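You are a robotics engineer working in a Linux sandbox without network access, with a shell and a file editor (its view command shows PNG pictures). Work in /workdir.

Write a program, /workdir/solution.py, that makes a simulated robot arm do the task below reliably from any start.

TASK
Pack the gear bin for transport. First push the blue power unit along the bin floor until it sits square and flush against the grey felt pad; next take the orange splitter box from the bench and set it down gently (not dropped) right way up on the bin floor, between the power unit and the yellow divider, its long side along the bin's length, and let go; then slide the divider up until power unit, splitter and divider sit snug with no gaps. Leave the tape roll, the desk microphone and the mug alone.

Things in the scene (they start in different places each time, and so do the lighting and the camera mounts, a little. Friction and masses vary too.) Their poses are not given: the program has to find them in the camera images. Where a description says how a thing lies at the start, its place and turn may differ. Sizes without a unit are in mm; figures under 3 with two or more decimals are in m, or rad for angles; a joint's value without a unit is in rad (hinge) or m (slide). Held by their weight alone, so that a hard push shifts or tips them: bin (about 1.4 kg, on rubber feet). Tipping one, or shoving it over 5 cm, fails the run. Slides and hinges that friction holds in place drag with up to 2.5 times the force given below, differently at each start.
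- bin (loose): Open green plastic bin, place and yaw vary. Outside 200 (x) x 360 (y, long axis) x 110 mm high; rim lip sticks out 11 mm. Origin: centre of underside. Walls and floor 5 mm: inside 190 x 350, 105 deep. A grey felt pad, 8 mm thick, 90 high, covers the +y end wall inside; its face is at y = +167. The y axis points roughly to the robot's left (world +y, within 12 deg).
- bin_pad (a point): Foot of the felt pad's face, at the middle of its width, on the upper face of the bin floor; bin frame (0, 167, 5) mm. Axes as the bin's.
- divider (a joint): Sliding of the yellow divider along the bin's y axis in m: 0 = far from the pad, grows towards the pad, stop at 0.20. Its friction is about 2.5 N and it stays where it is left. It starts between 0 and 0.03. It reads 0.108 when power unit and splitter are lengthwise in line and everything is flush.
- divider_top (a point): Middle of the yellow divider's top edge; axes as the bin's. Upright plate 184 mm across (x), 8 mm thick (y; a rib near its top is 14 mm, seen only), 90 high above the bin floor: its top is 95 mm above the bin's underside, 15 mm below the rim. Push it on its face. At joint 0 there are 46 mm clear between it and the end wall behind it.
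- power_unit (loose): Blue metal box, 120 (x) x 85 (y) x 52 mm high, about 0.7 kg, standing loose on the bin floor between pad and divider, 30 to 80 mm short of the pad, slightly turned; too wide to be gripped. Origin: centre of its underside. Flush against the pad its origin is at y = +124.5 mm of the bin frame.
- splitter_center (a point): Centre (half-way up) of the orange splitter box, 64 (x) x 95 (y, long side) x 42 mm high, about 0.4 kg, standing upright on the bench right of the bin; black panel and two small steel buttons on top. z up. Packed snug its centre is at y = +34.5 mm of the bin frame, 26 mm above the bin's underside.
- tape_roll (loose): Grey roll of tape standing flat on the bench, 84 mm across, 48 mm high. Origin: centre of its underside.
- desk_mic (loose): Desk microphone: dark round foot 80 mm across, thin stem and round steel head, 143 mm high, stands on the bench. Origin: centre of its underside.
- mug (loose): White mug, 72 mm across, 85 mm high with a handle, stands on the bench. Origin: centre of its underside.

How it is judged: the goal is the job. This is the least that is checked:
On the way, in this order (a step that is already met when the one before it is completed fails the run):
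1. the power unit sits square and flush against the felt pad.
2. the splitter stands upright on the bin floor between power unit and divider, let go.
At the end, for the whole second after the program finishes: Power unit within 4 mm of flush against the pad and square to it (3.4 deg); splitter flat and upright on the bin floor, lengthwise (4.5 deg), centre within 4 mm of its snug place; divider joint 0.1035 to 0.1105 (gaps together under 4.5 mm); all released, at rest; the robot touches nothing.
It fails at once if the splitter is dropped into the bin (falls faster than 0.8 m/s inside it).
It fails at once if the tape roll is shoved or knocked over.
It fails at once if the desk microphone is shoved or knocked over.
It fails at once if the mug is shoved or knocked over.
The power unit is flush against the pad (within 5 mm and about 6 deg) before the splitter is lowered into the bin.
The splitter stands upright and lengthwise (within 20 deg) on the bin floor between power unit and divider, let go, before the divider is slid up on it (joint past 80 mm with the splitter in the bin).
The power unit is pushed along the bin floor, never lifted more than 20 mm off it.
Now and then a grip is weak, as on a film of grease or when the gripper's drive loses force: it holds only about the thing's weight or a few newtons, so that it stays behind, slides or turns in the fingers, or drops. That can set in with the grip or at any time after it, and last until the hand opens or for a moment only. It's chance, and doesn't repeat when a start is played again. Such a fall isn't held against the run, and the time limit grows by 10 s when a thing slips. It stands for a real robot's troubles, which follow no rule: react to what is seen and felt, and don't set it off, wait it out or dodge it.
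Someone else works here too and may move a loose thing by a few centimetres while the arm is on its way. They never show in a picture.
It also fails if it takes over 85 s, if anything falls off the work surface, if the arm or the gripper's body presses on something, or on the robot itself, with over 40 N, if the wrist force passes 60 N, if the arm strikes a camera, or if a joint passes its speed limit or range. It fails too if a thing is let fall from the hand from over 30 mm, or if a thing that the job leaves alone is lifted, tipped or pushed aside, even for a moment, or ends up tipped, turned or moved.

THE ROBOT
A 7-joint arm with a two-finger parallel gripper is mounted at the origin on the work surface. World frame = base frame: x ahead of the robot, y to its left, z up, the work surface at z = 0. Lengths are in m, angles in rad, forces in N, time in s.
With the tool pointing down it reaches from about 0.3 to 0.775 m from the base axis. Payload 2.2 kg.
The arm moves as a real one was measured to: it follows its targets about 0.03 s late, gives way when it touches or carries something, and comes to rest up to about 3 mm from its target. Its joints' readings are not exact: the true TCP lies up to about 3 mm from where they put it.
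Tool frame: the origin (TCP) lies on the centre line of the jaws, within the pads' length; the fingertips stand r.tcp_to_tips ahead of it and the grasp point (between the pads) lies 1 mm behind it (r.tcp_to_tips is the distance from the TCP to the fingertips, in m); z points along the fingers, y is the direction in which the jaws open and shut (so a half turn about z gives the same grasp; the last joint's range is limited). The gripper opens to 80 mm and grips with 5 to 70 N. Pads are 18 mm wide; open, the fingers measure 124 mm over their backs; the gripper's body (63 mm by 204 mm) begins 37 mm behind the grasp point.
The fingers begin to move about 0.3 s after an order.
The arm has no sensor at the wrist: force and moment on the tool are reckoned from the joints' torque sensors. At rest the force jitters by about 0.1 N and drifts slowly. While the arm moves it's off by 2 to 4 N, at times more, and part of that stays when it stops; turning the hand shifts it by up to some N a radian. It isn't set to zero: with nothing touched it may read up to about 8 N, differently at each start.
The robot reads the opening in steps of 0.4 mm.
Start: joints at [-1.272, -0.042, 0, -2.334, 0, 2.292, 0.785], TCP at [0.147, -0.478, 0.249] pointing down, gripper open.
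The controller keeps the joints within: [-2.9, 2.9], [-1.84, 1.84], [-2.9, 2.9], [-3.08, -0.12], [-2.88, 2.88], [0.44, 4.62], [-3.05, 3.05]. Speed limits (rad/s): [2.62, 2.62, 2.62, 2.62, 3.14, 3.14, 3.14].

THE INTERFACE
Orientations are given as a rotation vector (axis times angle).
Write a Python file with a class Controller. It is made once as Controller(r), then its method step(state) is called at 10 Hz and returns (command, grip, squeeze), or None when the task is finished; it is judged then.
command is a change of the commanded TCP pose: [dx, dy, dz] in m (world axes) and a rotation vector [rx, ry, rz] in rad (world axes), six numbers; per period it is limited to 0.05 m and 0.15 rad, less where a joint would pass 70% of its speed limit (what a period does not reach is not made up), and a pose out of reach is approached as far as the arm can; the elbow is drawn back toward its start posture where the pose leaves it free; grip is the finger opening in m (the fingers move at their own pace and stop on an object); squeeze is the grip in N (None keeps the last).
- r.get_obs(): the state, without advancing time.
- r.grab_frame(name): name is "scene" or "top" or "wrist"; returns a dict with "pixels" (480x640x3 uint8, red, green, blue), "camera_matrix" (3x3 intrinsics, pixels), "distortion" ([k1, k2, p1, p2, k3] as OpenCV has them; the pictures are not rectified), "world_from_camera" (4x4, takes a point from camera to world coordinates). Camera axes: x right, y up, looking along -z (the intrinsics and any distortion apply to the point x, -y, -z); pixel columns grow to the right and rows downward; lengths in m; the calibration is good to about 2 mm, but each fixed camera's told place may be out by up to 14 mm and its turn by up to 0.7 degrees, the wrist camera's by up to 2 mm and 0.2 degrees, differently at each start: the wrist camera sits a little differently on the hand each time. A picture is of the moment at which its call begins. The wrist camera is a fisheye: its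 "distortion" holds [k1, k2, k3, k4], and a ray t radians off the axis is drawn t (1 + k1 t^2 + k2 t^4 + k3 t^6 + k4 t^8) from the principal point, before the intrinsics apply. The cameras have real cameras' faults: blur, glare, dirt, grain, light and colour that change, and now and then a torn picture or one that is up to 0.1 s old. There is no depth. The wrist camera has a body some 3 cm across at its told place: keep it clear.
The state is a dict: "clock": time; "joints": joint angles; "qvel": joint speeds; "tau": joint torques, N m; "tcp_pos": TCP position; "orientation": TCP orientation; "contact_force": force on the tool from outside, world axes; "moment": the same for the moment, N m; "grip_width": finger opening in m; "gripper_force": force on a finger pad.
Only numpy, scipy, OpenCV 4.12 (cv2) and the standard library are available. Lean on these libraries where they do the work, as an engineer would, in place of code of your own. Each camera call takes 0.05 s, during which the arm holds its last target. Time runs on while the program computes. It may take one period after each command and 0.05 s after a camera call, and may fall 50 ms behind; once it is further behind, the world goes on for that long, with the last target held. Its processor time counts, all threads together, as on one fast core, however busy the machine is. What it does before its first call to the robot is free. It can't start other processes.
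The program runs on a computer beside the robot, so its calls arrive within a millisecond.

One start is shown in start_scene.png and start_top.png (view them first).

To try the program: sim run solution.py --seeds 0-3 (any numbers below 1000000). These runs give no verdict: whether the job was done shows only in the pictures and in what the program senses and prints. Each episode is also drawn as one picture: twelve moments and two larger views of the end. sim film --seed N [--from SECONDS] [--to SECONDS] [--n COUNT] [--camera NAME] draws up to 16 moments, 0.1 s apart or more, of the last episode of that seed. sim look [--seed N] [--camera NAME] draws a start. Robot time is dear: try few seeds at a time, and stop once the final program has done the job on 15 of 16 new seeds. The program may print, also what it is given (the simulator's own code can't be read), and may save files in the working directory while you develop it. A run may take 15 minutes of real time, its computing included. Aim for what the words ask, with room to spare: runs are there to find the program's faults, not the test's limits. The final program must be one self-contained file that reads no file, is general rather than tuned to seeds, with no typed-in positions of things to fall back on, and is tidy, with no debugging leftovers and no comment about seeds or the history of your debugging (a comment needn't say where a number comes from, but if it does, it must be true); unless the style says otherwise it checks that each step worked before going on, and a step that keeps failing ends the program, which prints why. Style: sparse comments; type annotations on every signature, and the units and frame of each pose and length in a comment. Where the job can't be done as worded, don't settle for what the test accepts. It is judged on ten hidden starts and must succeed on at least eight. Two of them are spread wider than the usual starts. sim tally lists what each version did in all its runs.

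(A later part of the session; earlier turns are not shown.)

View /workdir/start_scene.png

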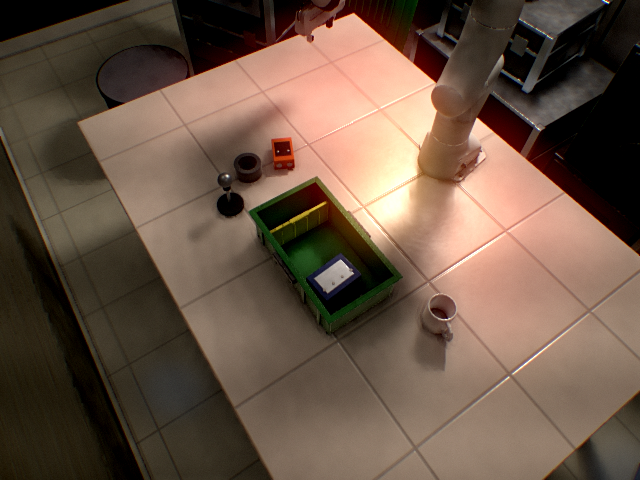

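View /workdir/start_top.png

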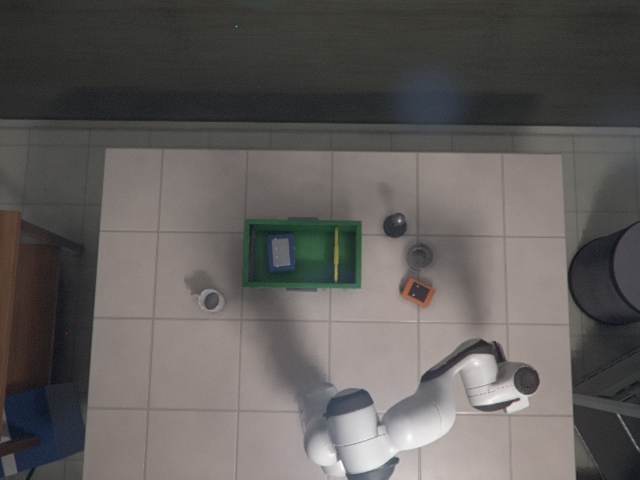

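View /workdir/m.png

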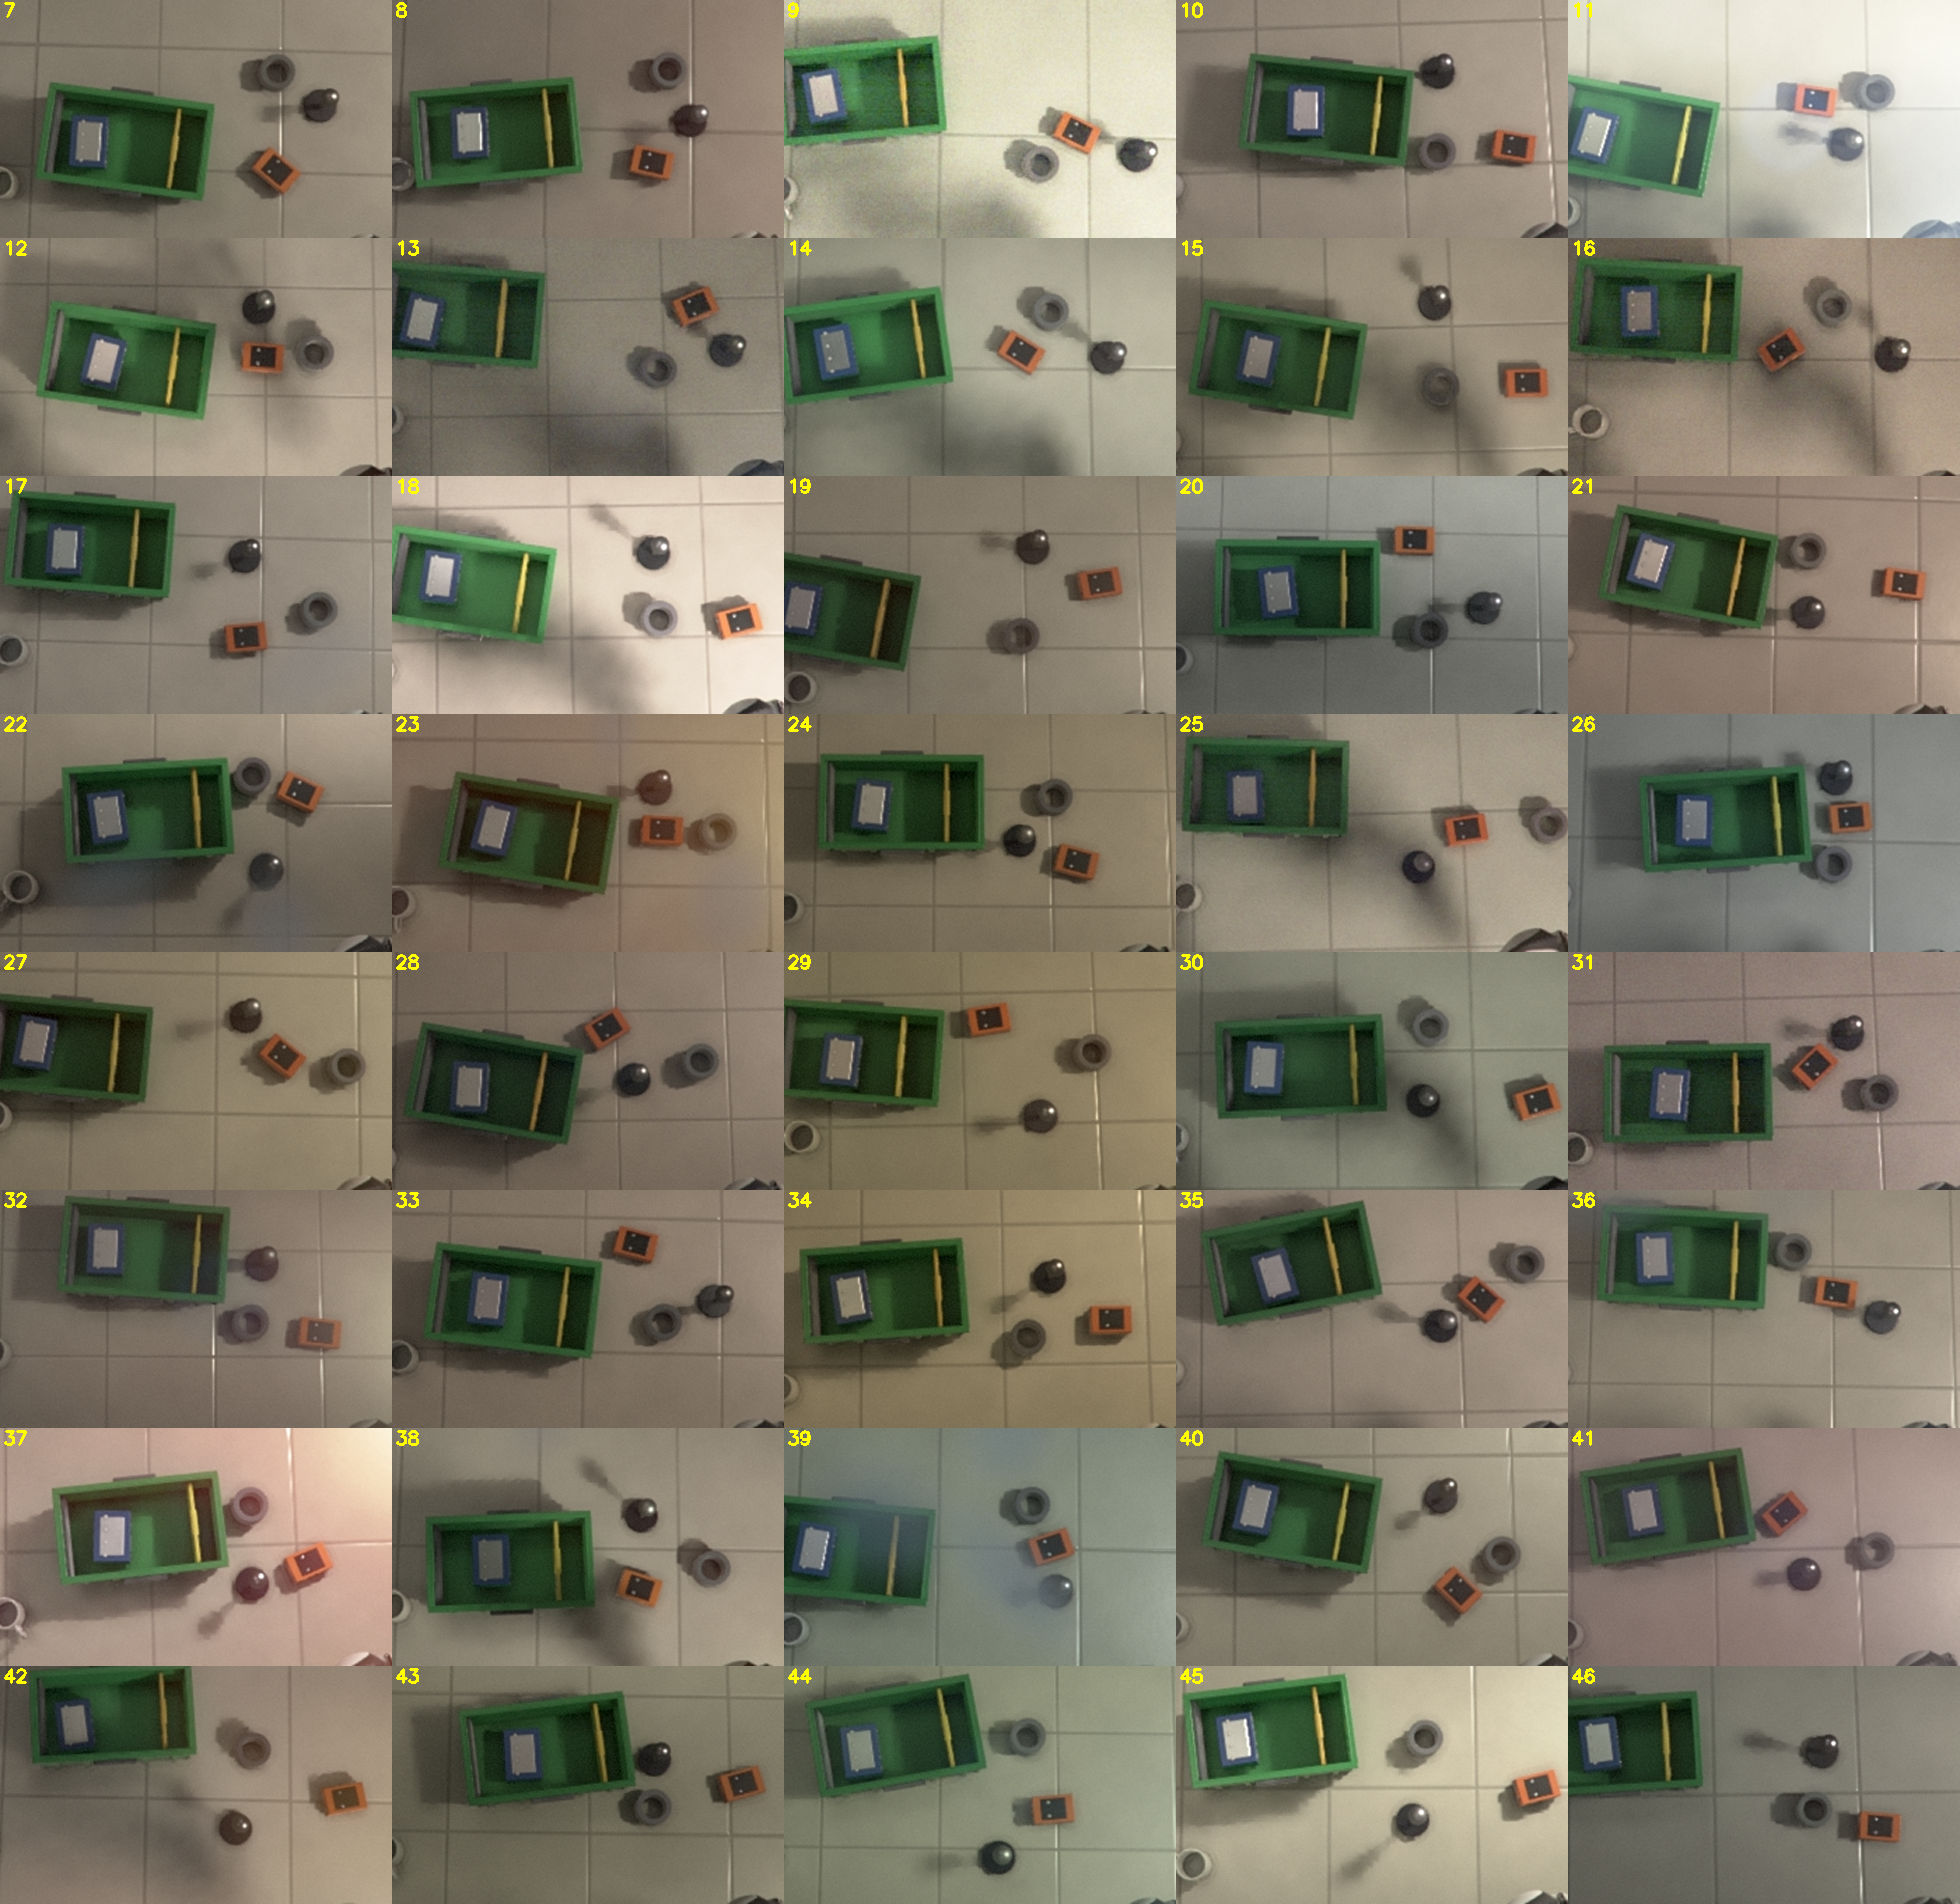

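```bash
cd /workdir; cat > dev/o.py <<'E'
import cv2,numpy as np,pickle,glob
def proj(f,P):
    T=f['world_from_camera'];K=f['camera_matrix'];c=(P-T[:3,3])@T[:3,:3]*[1,-1,-1]
    r=np.hypot(c[...,0],c[...,1]);t=np.arctan2(r,c[...,2]);k=f['distortion']
    s=t*(1+k[0]*t**2+k[1]*t**4+k[2]*t**6)/r
    return np.stack([K[0,0]*c[...,0]*s+K[0,2],K[1,1]*c[...,1]*s+K[1,2]],-1).astype('f4')
rows=[]
for fn in sorted(glob.glob('data/a_*')):
  L=pickle.load(open(fn,'rb'))
  d={(f['name'],f['tag']):f for f in L}
  c=d['wrist','sp1']['st']['tcp_pos']
  g=np.arange(-240,240)*.001
  row=[d['wrist','sp0']['pixels'][...,::-1]]
  for z in(.01,.048,.122):
    P=np.stack(np.broadcast_arrays(c[0]-g[:,None],c[1]-.03-g[None,:],z),-1)
    a=[cv2.remap(d['wrist',t]['pixels'][...,::-1],proj(d['wrist',t],P),None,1) for t in('sp0','sp1')]
    row.append(cv2.addWeighted(a[0],.5,a[1],.5,0))
  rows.append(np.hstack(row))
cv2.imwrite('m.png',np.vstack(rows))
E
python3 dev/o.py
```

View /workdir/m.png

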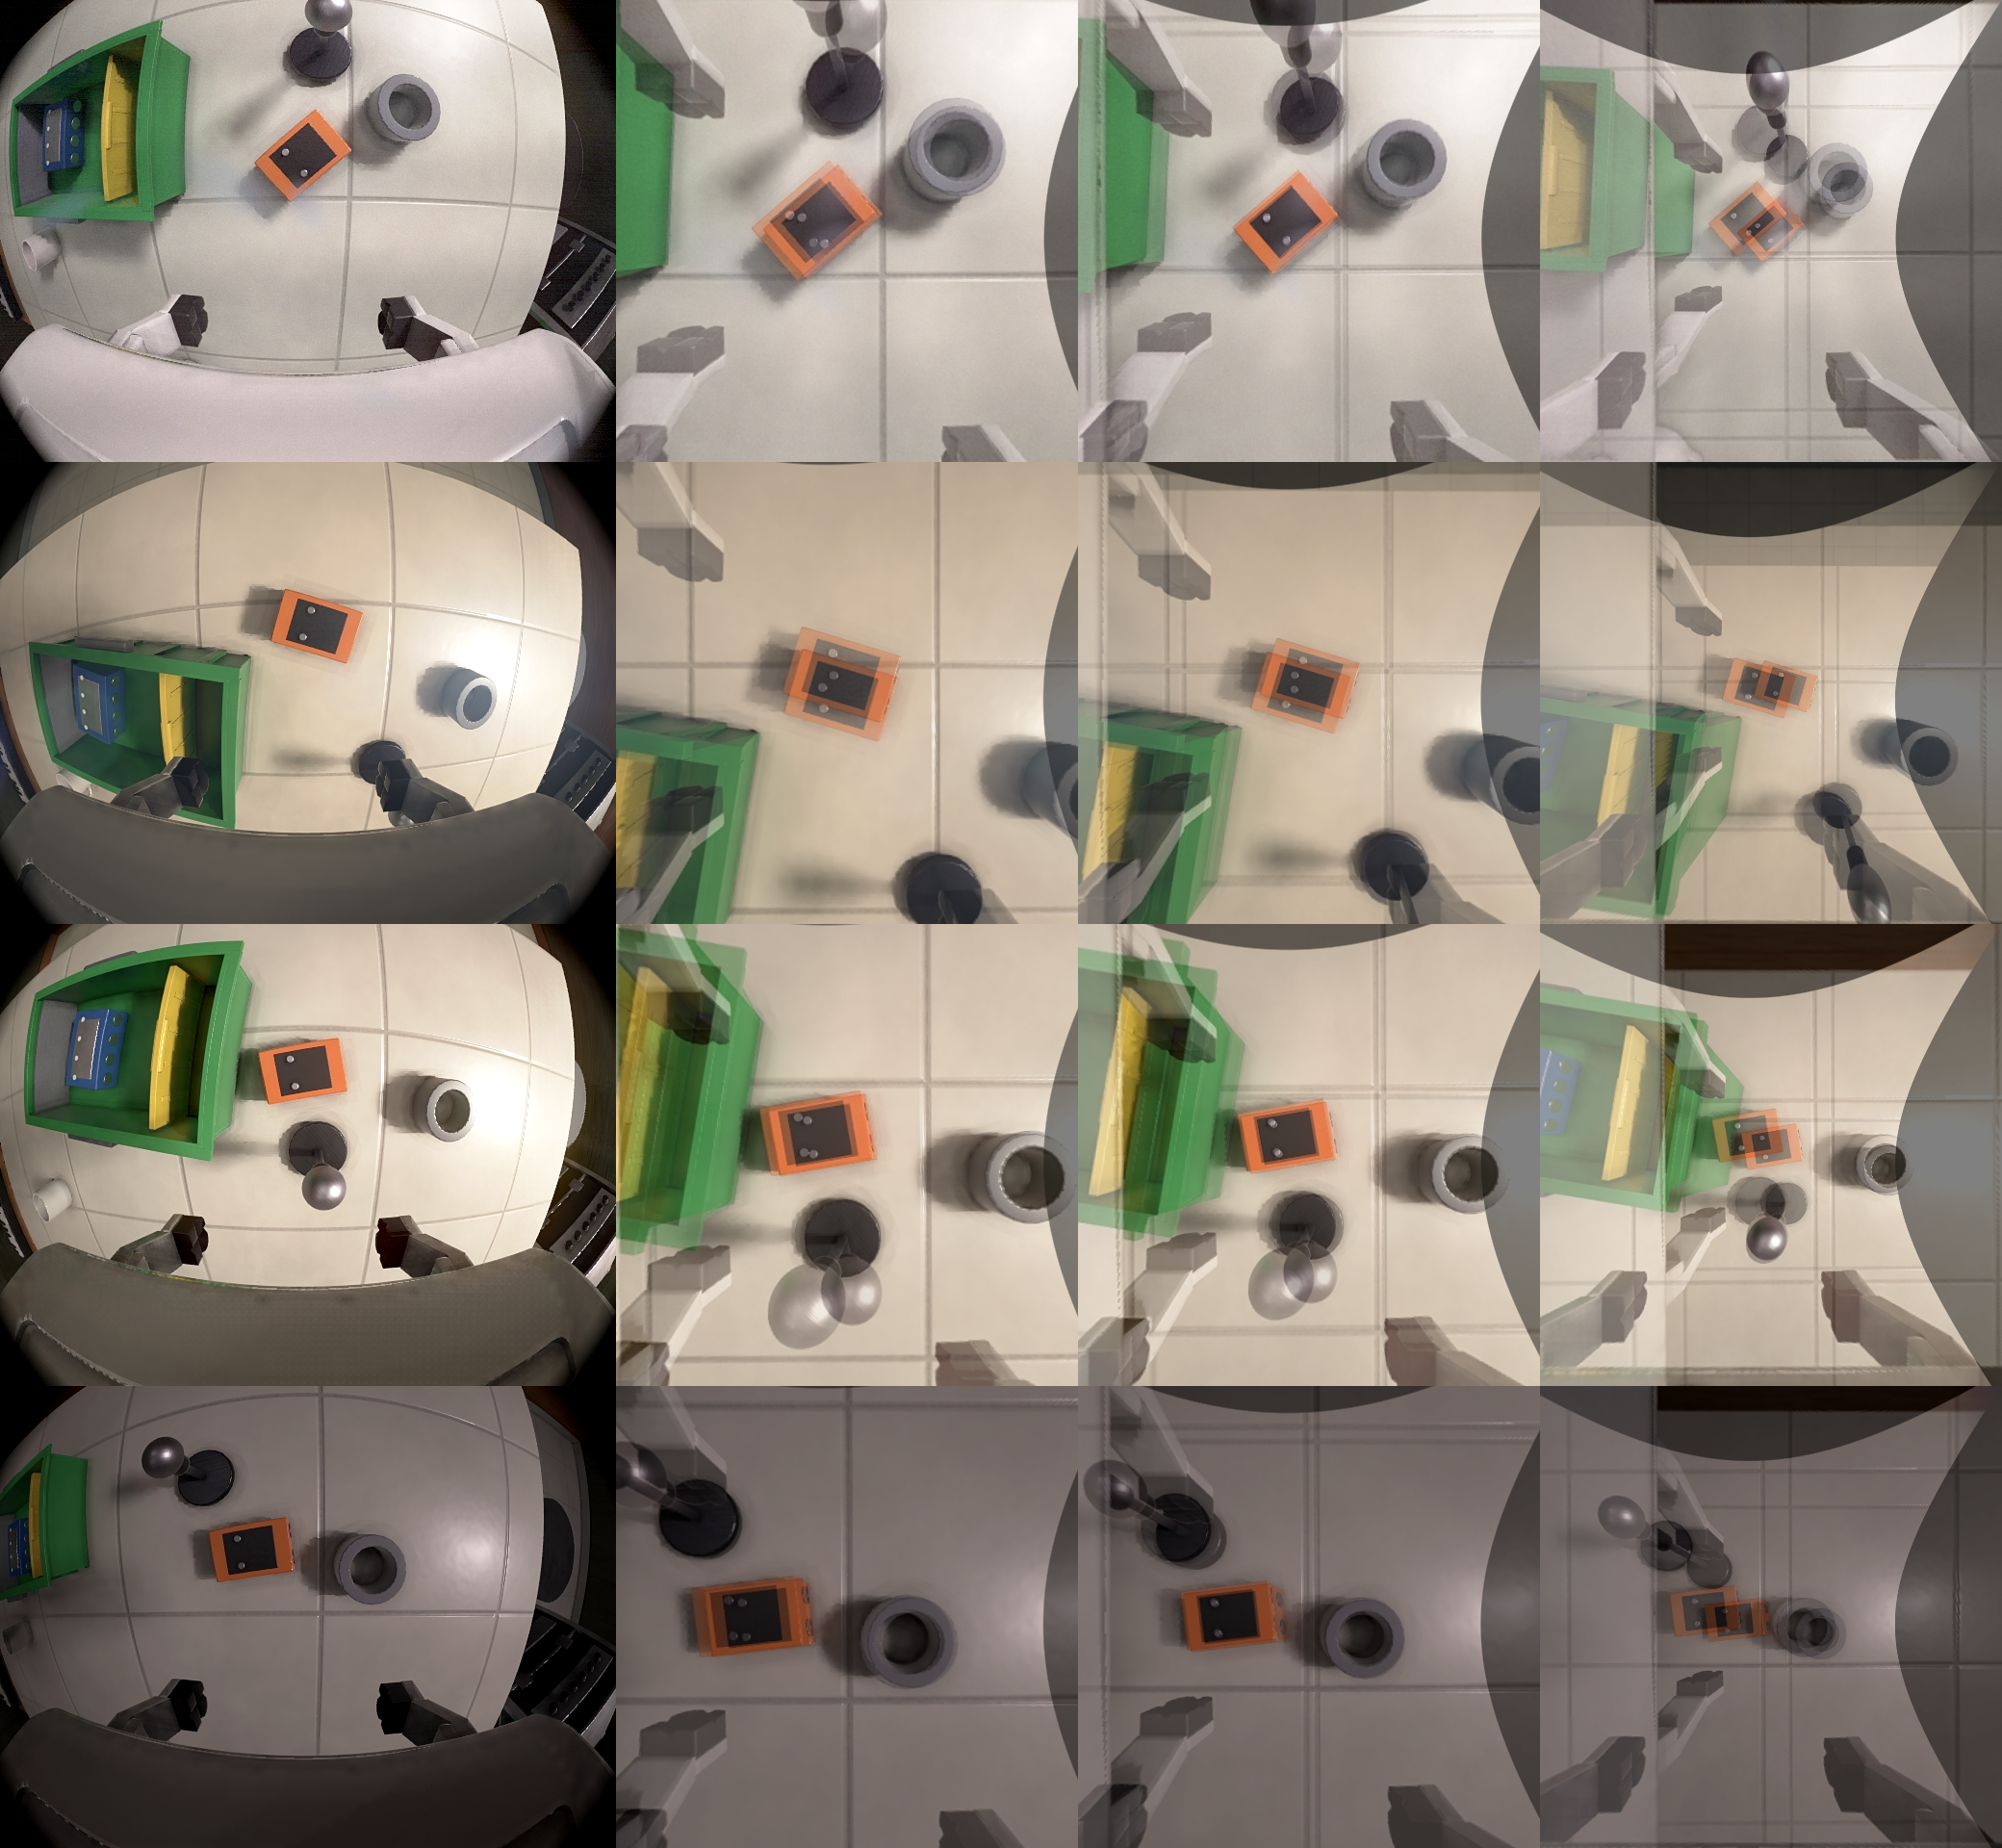

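```bash
cd /workdir; cat > dev/a_vision.py <<'E'
"""Pack the gear bin: power unit to the pad, splitter in, divider up.

The hand is longer than the bin is wide, so it cannot take the splitter down to the floor
lengthwise. It sets it down diagonally and then turns it on the floor with the fingertips.

Lengths are in m, angles in rad, forces in N. A pose is a 4x4 matrix. The hand frame has the
tool's axes and its origin between the fingertips. The bin frame is that of the task.
"""
from __future__ import annotations

from dataclasses import dataclass
from itertools import product
from typing import Any, Callable, Generator, Sequence

import cv2
import numpy as np
from scipy.optimize import least_squares
from scipy.spatial.transform import Rotation

cv2.setNumThreads(1)

Array = np.ndarray
Steps = Generator[Array, None, Any]

PERIOD = 0.1  # s

# Bin frame, m.
FLOOR_Z = 0.005
RIM_Z = 0.110
WALL_X = 0.095
PAD_Y = 0.167
DIVIDER_HOME_Y = -0.125  # mid-plane at joint 0
DIVIDER_SNUG = 0.108  # joint value

# Sizes along each thing's own x, y, z, m.
UNIT_SIZE = np.array([0.120, 0.085, 0.052])
SPLITTER_SIZE = np.array([0.064, 0.095, 0.042])
DIVIDER_SIZE = np.array([0.184, 0.008, 0.090])
TAPE_RADIUS, TAPE_BORE_RADIUS, TAPE_HEIGHT = 0.042, 0.0285, 0.048
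MIC_FOOT_RADIUS, MIC_FOOT_HEIGHT = 0.040, 0.010
MIC_HEAD_RADIUS, MIC_HEAD_Z = 0.021, 0.122

# Hand frame, m.
BODY_HALF_LENGTH = 0.104
FINGER_HALF_WIDTH = 0.010
MAX_OPENING = 0.080


class Failure(Exception):
    """A step that cannot be completed."""


def pose(x: float = 0.0, y: float = 0.0, z: float = 0.0, yaw: float = 0.0, pitch: float = 0.0,
         roll: float = 0.0) -> Array:
    """Pose from a place (m) and intrinsic z-y-x angles (rad), in the caller's frame."""
    out = np.eye(4)
    out[:3, :3] = Rotation.from_euler("ZYX", [yaw, pitch, roll]).as_matrix()
    out[:3, 3] = x, y, z
    return out


DOWN = pose(roll=np.pi)


def hand(x: float, y: float, z: float, yaw: float = 0.0, pitch: float = 0.0,
         roll: float = 0.0) -> Array:
    """Hand pose (m, rad, caller's frame), pointing down with the camera towards `yaw`.

    Pitch raises the camera; roll raises the end of the body that is at -y when yaw is 0.
    """
    return pose(x, y, z, yaw, -pitch, -roll) @ DOWN


def hand_coordinates(at: Array) -> Array:
    """The six arguments of `hand` (m, rad) for the hand pose `at`, in the same frame."""
    angles = Rotation.from_matrix((at @ DOWN)[:3, :3]).as_euler("ZYX")
    return np.r_[at[:3, 3], angles * [1, -1, -1]]


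def apply(frame: Array, points: Array) -> Array:
    """Points (m) given in `frame`, in the frame's parent."""
    return points @ frame[:3, :3].T + frame[:3, 3]


def fold(angle: float) -> float:
    """A box's yaw (rad) brought within a quarter turn of zero."""
    return (angle + np.pi / 2) % np.pi - np.pi / 2


def planar(at: Array) -> Array:
    """x, y (m) and folded yaw (rad) of the pose `at`, in the same frame."""
    return np.array([at[0, 3], at[1, 3], fold(np.arctan2(at[1, 0], at[0, 0]))])


def corners(low: Sequence[float], high: Sequence[float]) -> Array:
    """Corners of the box between two points (m, caller's frame)."""
    return np.array(list(product(*zip(low, high))))


def block(size: Array) -> Array:
    """Corners (m) of a box of `size` (m) about the centre of its underside."""
    return corners(size * [-0.5, -0.5, 0], size * [0.5, 0.5, 1])


def circle(radius: float, count: int) -> Array:
    """Points (m) round the origin of a plane."""
    angle = np.linspace(0, 2 * np.pi, count, endpoint=False)
    return radius * np.c_[np.cos(angle), np.sin(angle)]


# ---------------------------------------------------------------------------------- seeing


def tint(rgb: Array, colour: str) -> Array:
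    """How strongly each pixel has a colour, nearly independent of brightness."""
    r, g, b = cv2.split(rgb)
    excess = {"green": lambda: g - np.maximum(r, b),
              "blue": lambda: b - np.maximum(r, g),
              "orange": lambda: r - np.maximum(g, b),
              "yellow": lambda: np.minimum(r, g) - b - 0.7 * np.abs(r - g)}[colour]()
    return np.maximum(excess, 0) / (r + g + b + 40)


@dataclass(frozen=True)
class Shape:
    colour: str
    points: Array  # m, own frame; their convex hull is the outline


BIN = Shape("green", np.r_[corners((-0.111, -0.191, RIM_Z - 0.004), (0.111, 0.191, RIM_Z)),
                           corners((-0.100, -0.180, 0.0), (0.100, 0.180, 0.010))])
UNIT = Shape("blue", block(UNIT_SIZE))
SPLITTER = Shape("orange", block(SPLITTER_SIZE))
DIVIDER = Shape("yellow", block(DIVIDER_SIZE))


class Plan:
    """A picture redrawn on a level plane; columns run along world x, rows along world y."""

    def __init__(self, frame: dict, blinds: list[Array], z: float, centre: Array, half: float,
                 scale: float) -> None:
        """`blinds` are occluders' corners; all in m, world frame; `scale` is m per pixel."""
        camera = frame["world_from_camera"]
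        self.eye, self.z, self.scale = camera[:3, 3], z, scale
        self.origin = centre[:2] - half
        size = (int(2 * half / scale),) * 2
        offset = np.r_[self.origin, z] - self.eye
        rays = np.diag([1, -1, -1]) @ camera[:3, :3].T @ np.c_[np.eye(3)[:, :2] * scale, offset]
        lens = cv2.fisheye if len(frame["distortion"]) == 4 else cv2
        u, v = lens.initUndistortRectifyMap(frame["camera_matrix"], frame["distortion"], np.eye(3),
                                            np.linalg.inv(rays / scale), size, cv2.CV_32FC1)
        rows, columns = frame["pixels"].shape[:2]
        seen = ((u > 1) & (u < columns - 2) & (v > 1) & (v < rows - 2)).astype(np.uint8)
        for blind in blinds:
            below = np.minimum(blind, [np.inf, np.inf, self.eye[2] - 0.003])
            cv2.fillConvexPoly(seen, cv2.convexHull(self.project(below).astype(np.int32)), 0)
        self.seen = cv2.erode(seen, np.ones((5, 5), np.uint8)).astype(np.float32)
        picture = cv2.remap(frame["pixels"], u, v, cv2.INTER_LINEAR)
        self.rgb = cv2.GaussianBlur(picture.astype(np.float32), (0, 0), 0.8)

    def project(self, points: Array) -> Array:
        """Pixels at which points (m, world frame) appear."""
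        rays = points - self.eye
        hits = self.eye[:2] + rays[:, :2] * (self.z - self.eye[2]) / rays[:, 2:]
        return (hits - self.origin) / self.scale

    def edges(self, image: Array, faint: float) -> Array:
        """Downhill direction of `image` at each pixel, fading out where the step is `faint`."""
        slope = -np.dstack([cv2.Sobel(image, -1, 1, 0), cv2.Sobel(image, -1, 0, 1)]) / 4
        weight = self.seen / (cv2.magnitude(slope[..., 0], slope[..., 1]) + faint)
        return slope * weight[..., None]

    def outline(self, shape: Shape, at: Array) -> tuple[Array, Array]:
        """Outline points (m, own frame) of a shape at a world pose, and their outward normals."""
        pixels = self.project(apply(at, shape.points))
        hull = cv2.convexHull(pixels.astype(np.float32), returnPoints=False).ravel()
        sides = pixels[np.roll(hull, -1)] - pixels[hull]
        lengths = np.linalg.norm(sides, axis=1)
        counts = (120 * lengths / lengths.sum()).astype(int)
        points = [np.linspace(shape.points[a], shape.points[b], n + 2)[1:-1]
                  for a, b, n in zip(hull, np.roll(hull, -1), counts)]
        return np.vstack(points), np.repeat(sides[:, ::-1] * [1, -1] / lengths[:, None], counts, 0)


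def sample(image: Array, pixels: Array) -> Array:
    return cv2.remap(image, pixels.astype(np.float32), None, cv2.INTER_LINEAR)


def correlate(field: Array, offsets: Array, vectors: Array) -> Array:
    """At each pixel, the mean agreement of a vector field with `vectors` at pixel `offsets`."""
    reach = int(np.abs(offsets).max()) + 2
    kernel = np.zeros((2 * reach + 1, 2 * reach + 1, 2), np.float32)
    columns, rows = np.round(offsets + reach).astype(int).T
    np.add.at(kernel, (rows, columns), vectors / len(vectors))
    return sum(cv2.filter2D(field[..., i], -1, kernel[..., i], borderType=cv2.BORDER_CONSTANT)
               for i in range(2))


@dataclass
class Fit:
    values: Array  # the model's parameters
    at: Array  # pose, world frame
    support: float  # share of the outline in view that lies on an edge of the right colour


class View:
    """One picture, and what can be measured in it."""

    def __init__(self, frame: dict, blinds: list[Array]) -> None:
        """`blinds` are the corners (m, world frame) of boxes that block the view."""
        self.frame, self.blinds = frame, blinds

    def plan(self, z: float, centre: Array, half: float, scale: float) -> Plan:
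        """Square of half-width `half` about `centre` at height `z` (m, world frame)."""
        return Plan(self.frame, self.blinds, z, centre, half, scale)

    def around(self, shape: Shape, at: Array, margin: float, pixels: int) -> Plan:
        """Plan of a shape at a world pose, `margin` (m) wider and `pixels` across."""
        half = np.linalg.norm(shape.points[:, :2], axis=1).max() + margin + 0.02
        return self.plan(apply(at, shape.points)[:, 2].max(), at[:3, 3], half, 2 * half / pixels)

    def search(self, shape: Shape, near: Array, reach: float, turns: Array) -> Array:
        """Rough world pose within `reach` (m) of the world pose `near`, turned by one of `turns`."""
        plan = self.around(shape, near, reach, 130 if reach < 0.2 else 250)
        field = plan.edges(cv2.GaussianBlur(tint(plan.rgb, shape.colour), (0, 0), 0.8), 0.05)
        middle = (near[:2, 3] - plan.origin) / plan.scale
        found = []
        for turn in turns:
            at = near @ pose(yaw=turn)
            points, normals = plan.outline(shape, at)
            votes = correlate(field, plan.project(apply(at, points)) - middle, normals)
            _, score, _, peak = cv2.minMaxLoc(votes)
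            at[:2, 3] = plan.origin + np.array(peak) * plan.scale
            found.append((score, at))
        return max(found, key=lambda item: item[0])[1]

    def fit(self, shape: Shape, model: Callable[[Array], Array], values: Array) -> Fit:
        """Fit the outline; `model` turns parameters (m, rad) into the shape's world pose."""
        plan = self.around(shape, model(values), 0.03, 400 if shape is BIN else 300)
        colour = tint(plan.rgb, shape.colour)
        support = 0.0
        for reach in (16, 7, 4):  # pixels
            points, normals = plan.outline(shape, model(values))
            pixels = plan.project(apply(model(values), points))
            along = np.arange(-reach, reach + 0.1, 0.5)
            probes = pixels[:, None] + along[None, :, None] * normals[:, None]
            profile = sample(colour, probes)
            drop = profile[:, :-6] - profile[:, 6:]
            peak = drop.max(axis=1)
            crest = np.maximum(drop - 0.8 * peak[:, None], 0) + 1e-9
            edge = pixels + normals * (crest @ along[3:-3] / crest.sum(axis=1))[:, None]
            visible = sample(plan.seen, probes[:, 2 * reach - 6:2 * reach + 7]).min(axis=1) > 0.99
            use = visible & (peak > max(0.015, 0.25 * np.percentile(peak, 80)))
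            if use.sum() < 15:
                return Fit(values, model(values), 0.0)

            def misfit(trial: Array) -> Array:
                moved = plan.project(apply(model(trial), points[use]))
                return np.sum((moved - edge[use]) * normals[use], axis=1)

            result = least_squares(misfit, values, loss="cauchy", f_scale=reach / 5, x_scale="jac",
                                   ftol=1e-3, max_nfev=8)
            values = result.x
            support = np.sum(np.abs(result.fun) * plan.scale < 0.0015) / visible.sum()
        return Fit(values, model(values), support)

    def locate(self, shape: Shape, near: Array, reach: float, spread: float) -> Fit:
        """A level thing within `reach` (m) and `spread` (rad) of the world pose `near`."""
        turns = np.linspace(-spread, spread, 2 * int(spread / 0.12) + 1) if spread else np.zeros(1)
        rough = self.search(shape, near, reach, turns)
        return self.fit(shape, lambda v: pose(v[0], v[1], near[2, 3], v[2]), planar(rough))


class Clutter:
    """Finds the tape roll and the microphone by their circles, summed over several views."""

    HALF, SCALE = 0.30, 0.002  # m, and m per pixel

    def __init__(self, centre: Array) -> None:
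        """`centre` (m, world frame) is the middle of the area watched."""
        self.centre = centre[:2].copy()
        self.tape_votes: Array | float = 0.0
        self.mic_votes: Array | float = 0.0

    def rings(self, view: View, z: float, radii: Sequence[float], dark: bool) -> Array:
        """Votes for circles of `radii` at height `z` (m, world frame), dark inside if asked."""
        plan = view.plan(z, self.centre, self.HALF, self.SCALE)
        field = plan.edges(-np.log(plan.rgb.sum(axis=2) + 30), 0.12)
        normals = np.tile(circle(1.0, 90), (len(radii), 1))
        offsets = normals * np.repeat(radii, 90)[:, None] / self.SCALE
        if dark:
            return correlate(field, offsets, normals)

        def doubled(v: Array) -> Array:
            return np.stack([v[..., 0] ** 2 - v[..., 1] ** 2, 2 * v[..., 0] * v[..., 1]], axis=-1)

        return correlate(doubled(field), offsets, doubled(normals))

    def add(self, view: View) -> None:
        self.tape_votes += self.rings(view, TAPE_HEIGHT, (TAPE_RADIUS, TAPE_BORE_RADIUS), False)
        self.mic_votes += self.rings(view, MIC_FOOT_HEIGHT, (MIC_FOOT_RADIUS,), True)
        self.mic_votes += 0.5 * self.rings(view, MIC_HEAD_Z, (MIC_HEAD_RADIUS,), False)

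    def places(self) -> tuple[Array, Array]:
        """x, y (m, world frame) of the tape roll and of the microphone."""
        tape = cv2.minMaxLoc(self.tape_votes)[3]
        elsewhere = cv2.circle(self.mic_votes.copy(), tape, int(0.07 / self.SCALE), 0.0, -1)
        mic = cv2.minMaxLoc(elsewhere)[3]
        origin = self.centre - self.HALF
        return origin + np.array(tape) * self.SCALE, origin + np.array(mic) * self.SCALE


def hand_blinds(at: Array, opening: float) -> list[Array]:
    """Corners (m, world frame) of what the wrist camera sees of the hand at the world pose `at`."""
    boxes = [corners((-0.03, -BODY_HALF_LENGTH, -0.085), (0.022, BODY_HALF_LENGTH, -0.046))]
    for side in (-1, 1):
        inner = opening / 2 - 0.002
        finger = np.r_[corners((-0.011, inner, -0.018), (0.011, inner + 0.015, 0.001)),
                       corners((-0.012, inner, -0.046), (0.012, inner + 0.028, -0.040))]
        boxes.append(finger * [1, side, 1])
    return [apply(at, box) for box in boxes]
E
cat > dev/t.py <<'E'
import sys,time,glob,pickle;sys.path.insert(0,'dev')
from a_vision import *
np.set_printoptions(precision=1,suppress=True,linewidth=150)
def mk(f):
    s=f['st'];T=np.eye(4);T[:3,:3]=Rotation.from_rotvec(s['orientation']).as_matrix();T[:3,3]=s['tcp_pos'];T=T@pose(z=.008)
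    return View(f,hand_blinds(T,s['grip_width']) if f['name']=='wrist' else [])
def sh(n,f,t0,rel=np.eye(4)): print('  ',n,planar(np.linalg.inv(rel)@f.at)*[1e3,1e3,57.3],round(f.support,2),'%.0fms'%((time.process_time()-t0)*1e3))
for fn in sorted(glob.glob('data/a_*')):
  L=pickle.load(open(fn,'rb')); d={(f['name'],f['tag']):mk(f) for f in L}; print(fn)
  t=time.process_time();b=d['top','start'].locate(BIN,pose(.52,.1),.25,.3);sh('bin top',b,t)
  t=time.process_time();s=d['top','start'].locate(SPLITTER,pose(.52,-.27),.25,1.5);sh('sp top',s,t)
  for k in('bin0','bin1','sp0'):
    v=d['wrist',k]
    t=time.process_time();b=v.locate(BIN,b.at,.06,.13);sh('bin '+k,b,t)
    f=v.fit(BIN,lambda q:pose(q[0],q[1],q[3],q[2]),np.r_[b.values,0]);print('      z',f.values[3]*1e3,f.support)
    if k=='sp0':continue
    t=time.process_time();u=v.locate(UNIT,b.at@pose(0,.07,FLOOR_Z),.08,.4);sh('unit',u,t,b.at)
    t=time.process_time();r=v.search(DIVIDER,b.at@pose(0,-.1,FLOOR_Z),.06,np.zeros(1));y=(np.linalg.inv(b.at)@r)[1,3]
    u=v.fit(DIVIDER,lambda q:b.at@pose(0,q[0],FLOOR_Z),np.array([y]));sh('div',u,t,b.at)
  c=Clutter(s.at[:2,3])
  for k in('sp0','sp1'):
    t=time.process_time();s=d['wrist',k].locate(SPLITTER,s.at,.08,1.5);sh('sp '+k,s,t)
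    f=d['wrist',k].fit(SPLITTER,lambda q:pose(q[0],q[1],q[3],q[2]),np.r_[s.values,0]);print('      z',f.values[3]*1e3,f.support)
  for k in('bin0','sp0','sp1'):
    c1=Clutter(s.at[:2,3]);t=time.process_time();c1.add(d['wrist',k]);t=time.process_time()-t
    print('  clutter',k,np.array(c1.places()).ravel()*1e3,'%.2f %.2f %.0fms'%(c1.tape_votes.max(),c1.mic_votes.max(),t*1e3))
E
python3 dev/t.py
```

```text
data/a_5169_605.pkl
   bin top [519.   95.2  -2.5] 0.73 58ms
   sp top [ 460.  -253.    41.2] 0.99 307ms
   bin bin0 [521.4 102.8  -2.6] 0.99 27ms
      z 1.0556998724267914 1.0
   unit [15.5 75.2 -3.3] 0.59 34ms
   div [   0.  -111.4    0. ] 0.44 14ms
   bin bin1 [521.9 105.6  -2.8] 0.77 27ms
      z 1.5431211273738608 1.0
   unit [14.1 74.6 -3.9] 0.7 32ms
   div [   0.  -114.2    0. ] 0.41 14ms
   bin sp0 [522.1 103.7  -2.7] 0.86 27ms
      z 0.07464330600145554 0.8521739130434782
   sp sp0 [ 458.1 -240.8   40.8] 0.98 79ms
      z -2.9069920636518303 0.9915254237288136
   sp sp1 [ 456.3 -240.9   40.8] 0.78 79ms
      z -0.7580394569034502 0.7241379310344828
  clutter bin0 [ 524.3 -366.9  596.3 -260.9] 0.51 0.69 55ms
  clutter sp0 [ 524.3 -368.9  594.3 -262.9] 0.43 0.79 52ms
  clutter sp1 [ 522.3 -366.9  596.3 -262.9] 0.42 0.77 56ms
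data/a_5376_1028.pkl
   bin top [540.  128.   -9.4] 0.83 51ms
   sp top [ 652.2 -152.2  -17.8] 0.97 308ms
   bin bin0 [528.7 123.3  -9.3] 0.97 24ms
      z -1.026048510478815 1.0
   unit [ 4.9 80.5 -7.5] 0.5 32ms
   div [  0.  -98.8   0. ] 0.7 14ms
   bin bin1 [528.2 124.   -9.2] 0.89 27ms
      z -0.3894365041509111 0.8857142857142857
   unit [ 5.3 79.5 -6.6] 0.48 32ms
   div [ -0.  -98.9   0. ] 0.55 16ms
   bin sp0 [513.  127.  -10.3] 0.7 34ms
      z -8.67660444225061 0.4050632911392405
   sp sp0 [ 641.5 -154.4  -16.6] 1.0 87ms
      z -3.506644966970917 1.0
   sp sp1 [ 657.1 -163.2  -16.5] 0.96 96ms
      z -3.0453977177379365 0.9745762711864406
  clutter bin0 [ 543.1 -393.2  431.1 -257.2] 0.38 0.44 70ms
  clutter sp0 [ 547.1 -393.2  643.1 -153.2] 0.40 0.51 89ms
  clutter sp1 [ 471.1 -251.2  655.1 -157.2] 0.28 0.77 91ms
data/a_5389_1371.pkl
   bin top [589.   77.5 -11. ] 0.46 93ms
   sp top [ 532.2 -178.2    9.1] 0.94 386ms
   bin bin0 [603.5  76.5  -9.5] 0.6 49ms
      z -3.177007900576512 0.9387755102040817
   unit [ 0.9 64.4 -3. ] 0.47 58ms
   div [   0.  -110.3    0. ] 0.95 24ms
   bin bin1 [602.1  76.5 -10.1] 0.57 45ms
      z -2.6190836532150974 0.8125
   unit [ 4.9 64.7 -3.2] 0.51 59ms
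   div [  -0.  -189.4    0. ] 0.36 24ms
   bin sp0 [602.6  72.8  -9.7] 0.59 50ms
      z -2.9531245255970537 0.9137931034482759
   sp sp0 [ 547.6 -183.     9.8] 0.99 119ms
      z -3.495578632741955 1.0
   sp sp1 [ 544.9 -185.4    9.9] 0.72 105ms
      z -6.266410484074469 0.9829059829059829
  clutter bin0 [ 506.9 -371.4  440.9 -201.4] 0.46 0.58 76ms
  clutter sp0 [ 508.9 -377.4  440.9 -203.4] 0.47 0.82 68ms
  clutter sp1 [ 504.9 -379.4  440.9 -205.4] 0.28 0.90 80ms
data/a_5950_2015.pkl
   bin top [580.5 202.5   2.1] 0.84 119ms
   sp top [ 499.2 -317.3    7.3] 0.79 477ms
   bin bin0 [582.6 221.7   2.1] 1.0 31ms
      z 0.5851378366751423 1.0
   unit [-12.1  64.8  -5.3] 0.69 34ms
   div [   0.  -114.3    0. ] 0.74 15ms
   bin bin1 [582.7 223.4   1.9] 0.76 28ms
      z 1.0126842139565144 0.9420289855072463
   unit [-12.7  63.   -5.1] 0.49 33ms
   div [   0.  -116.3    0. ] 0.92 14ms
   bin sp0 [583.6 242.7   2. ] 0.68 30ms
      z 1.7511346372729966 0.8958333333333334
   sp sp0 [ 491.1 -276.1    6.9] 0.98 73ms
      z -2.3907255489488617 0.9576271186440678
   sp sp1 [ 489.1 -276.8    6.9] 1.0 76ms
      z -1.6902291209836295 1.0
  clutter bin0 [ 469.1 -412.8  591.1 -198.8] 0.49 0.55 84ms
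  clutter sp0 [ 469.1 -420.8  593.1 -208.8] 0.46 0.95 81ms
  clutter sp1 [ 467.1 -420.8  489.1 -258.8] 0.40 0.50 53ms
```

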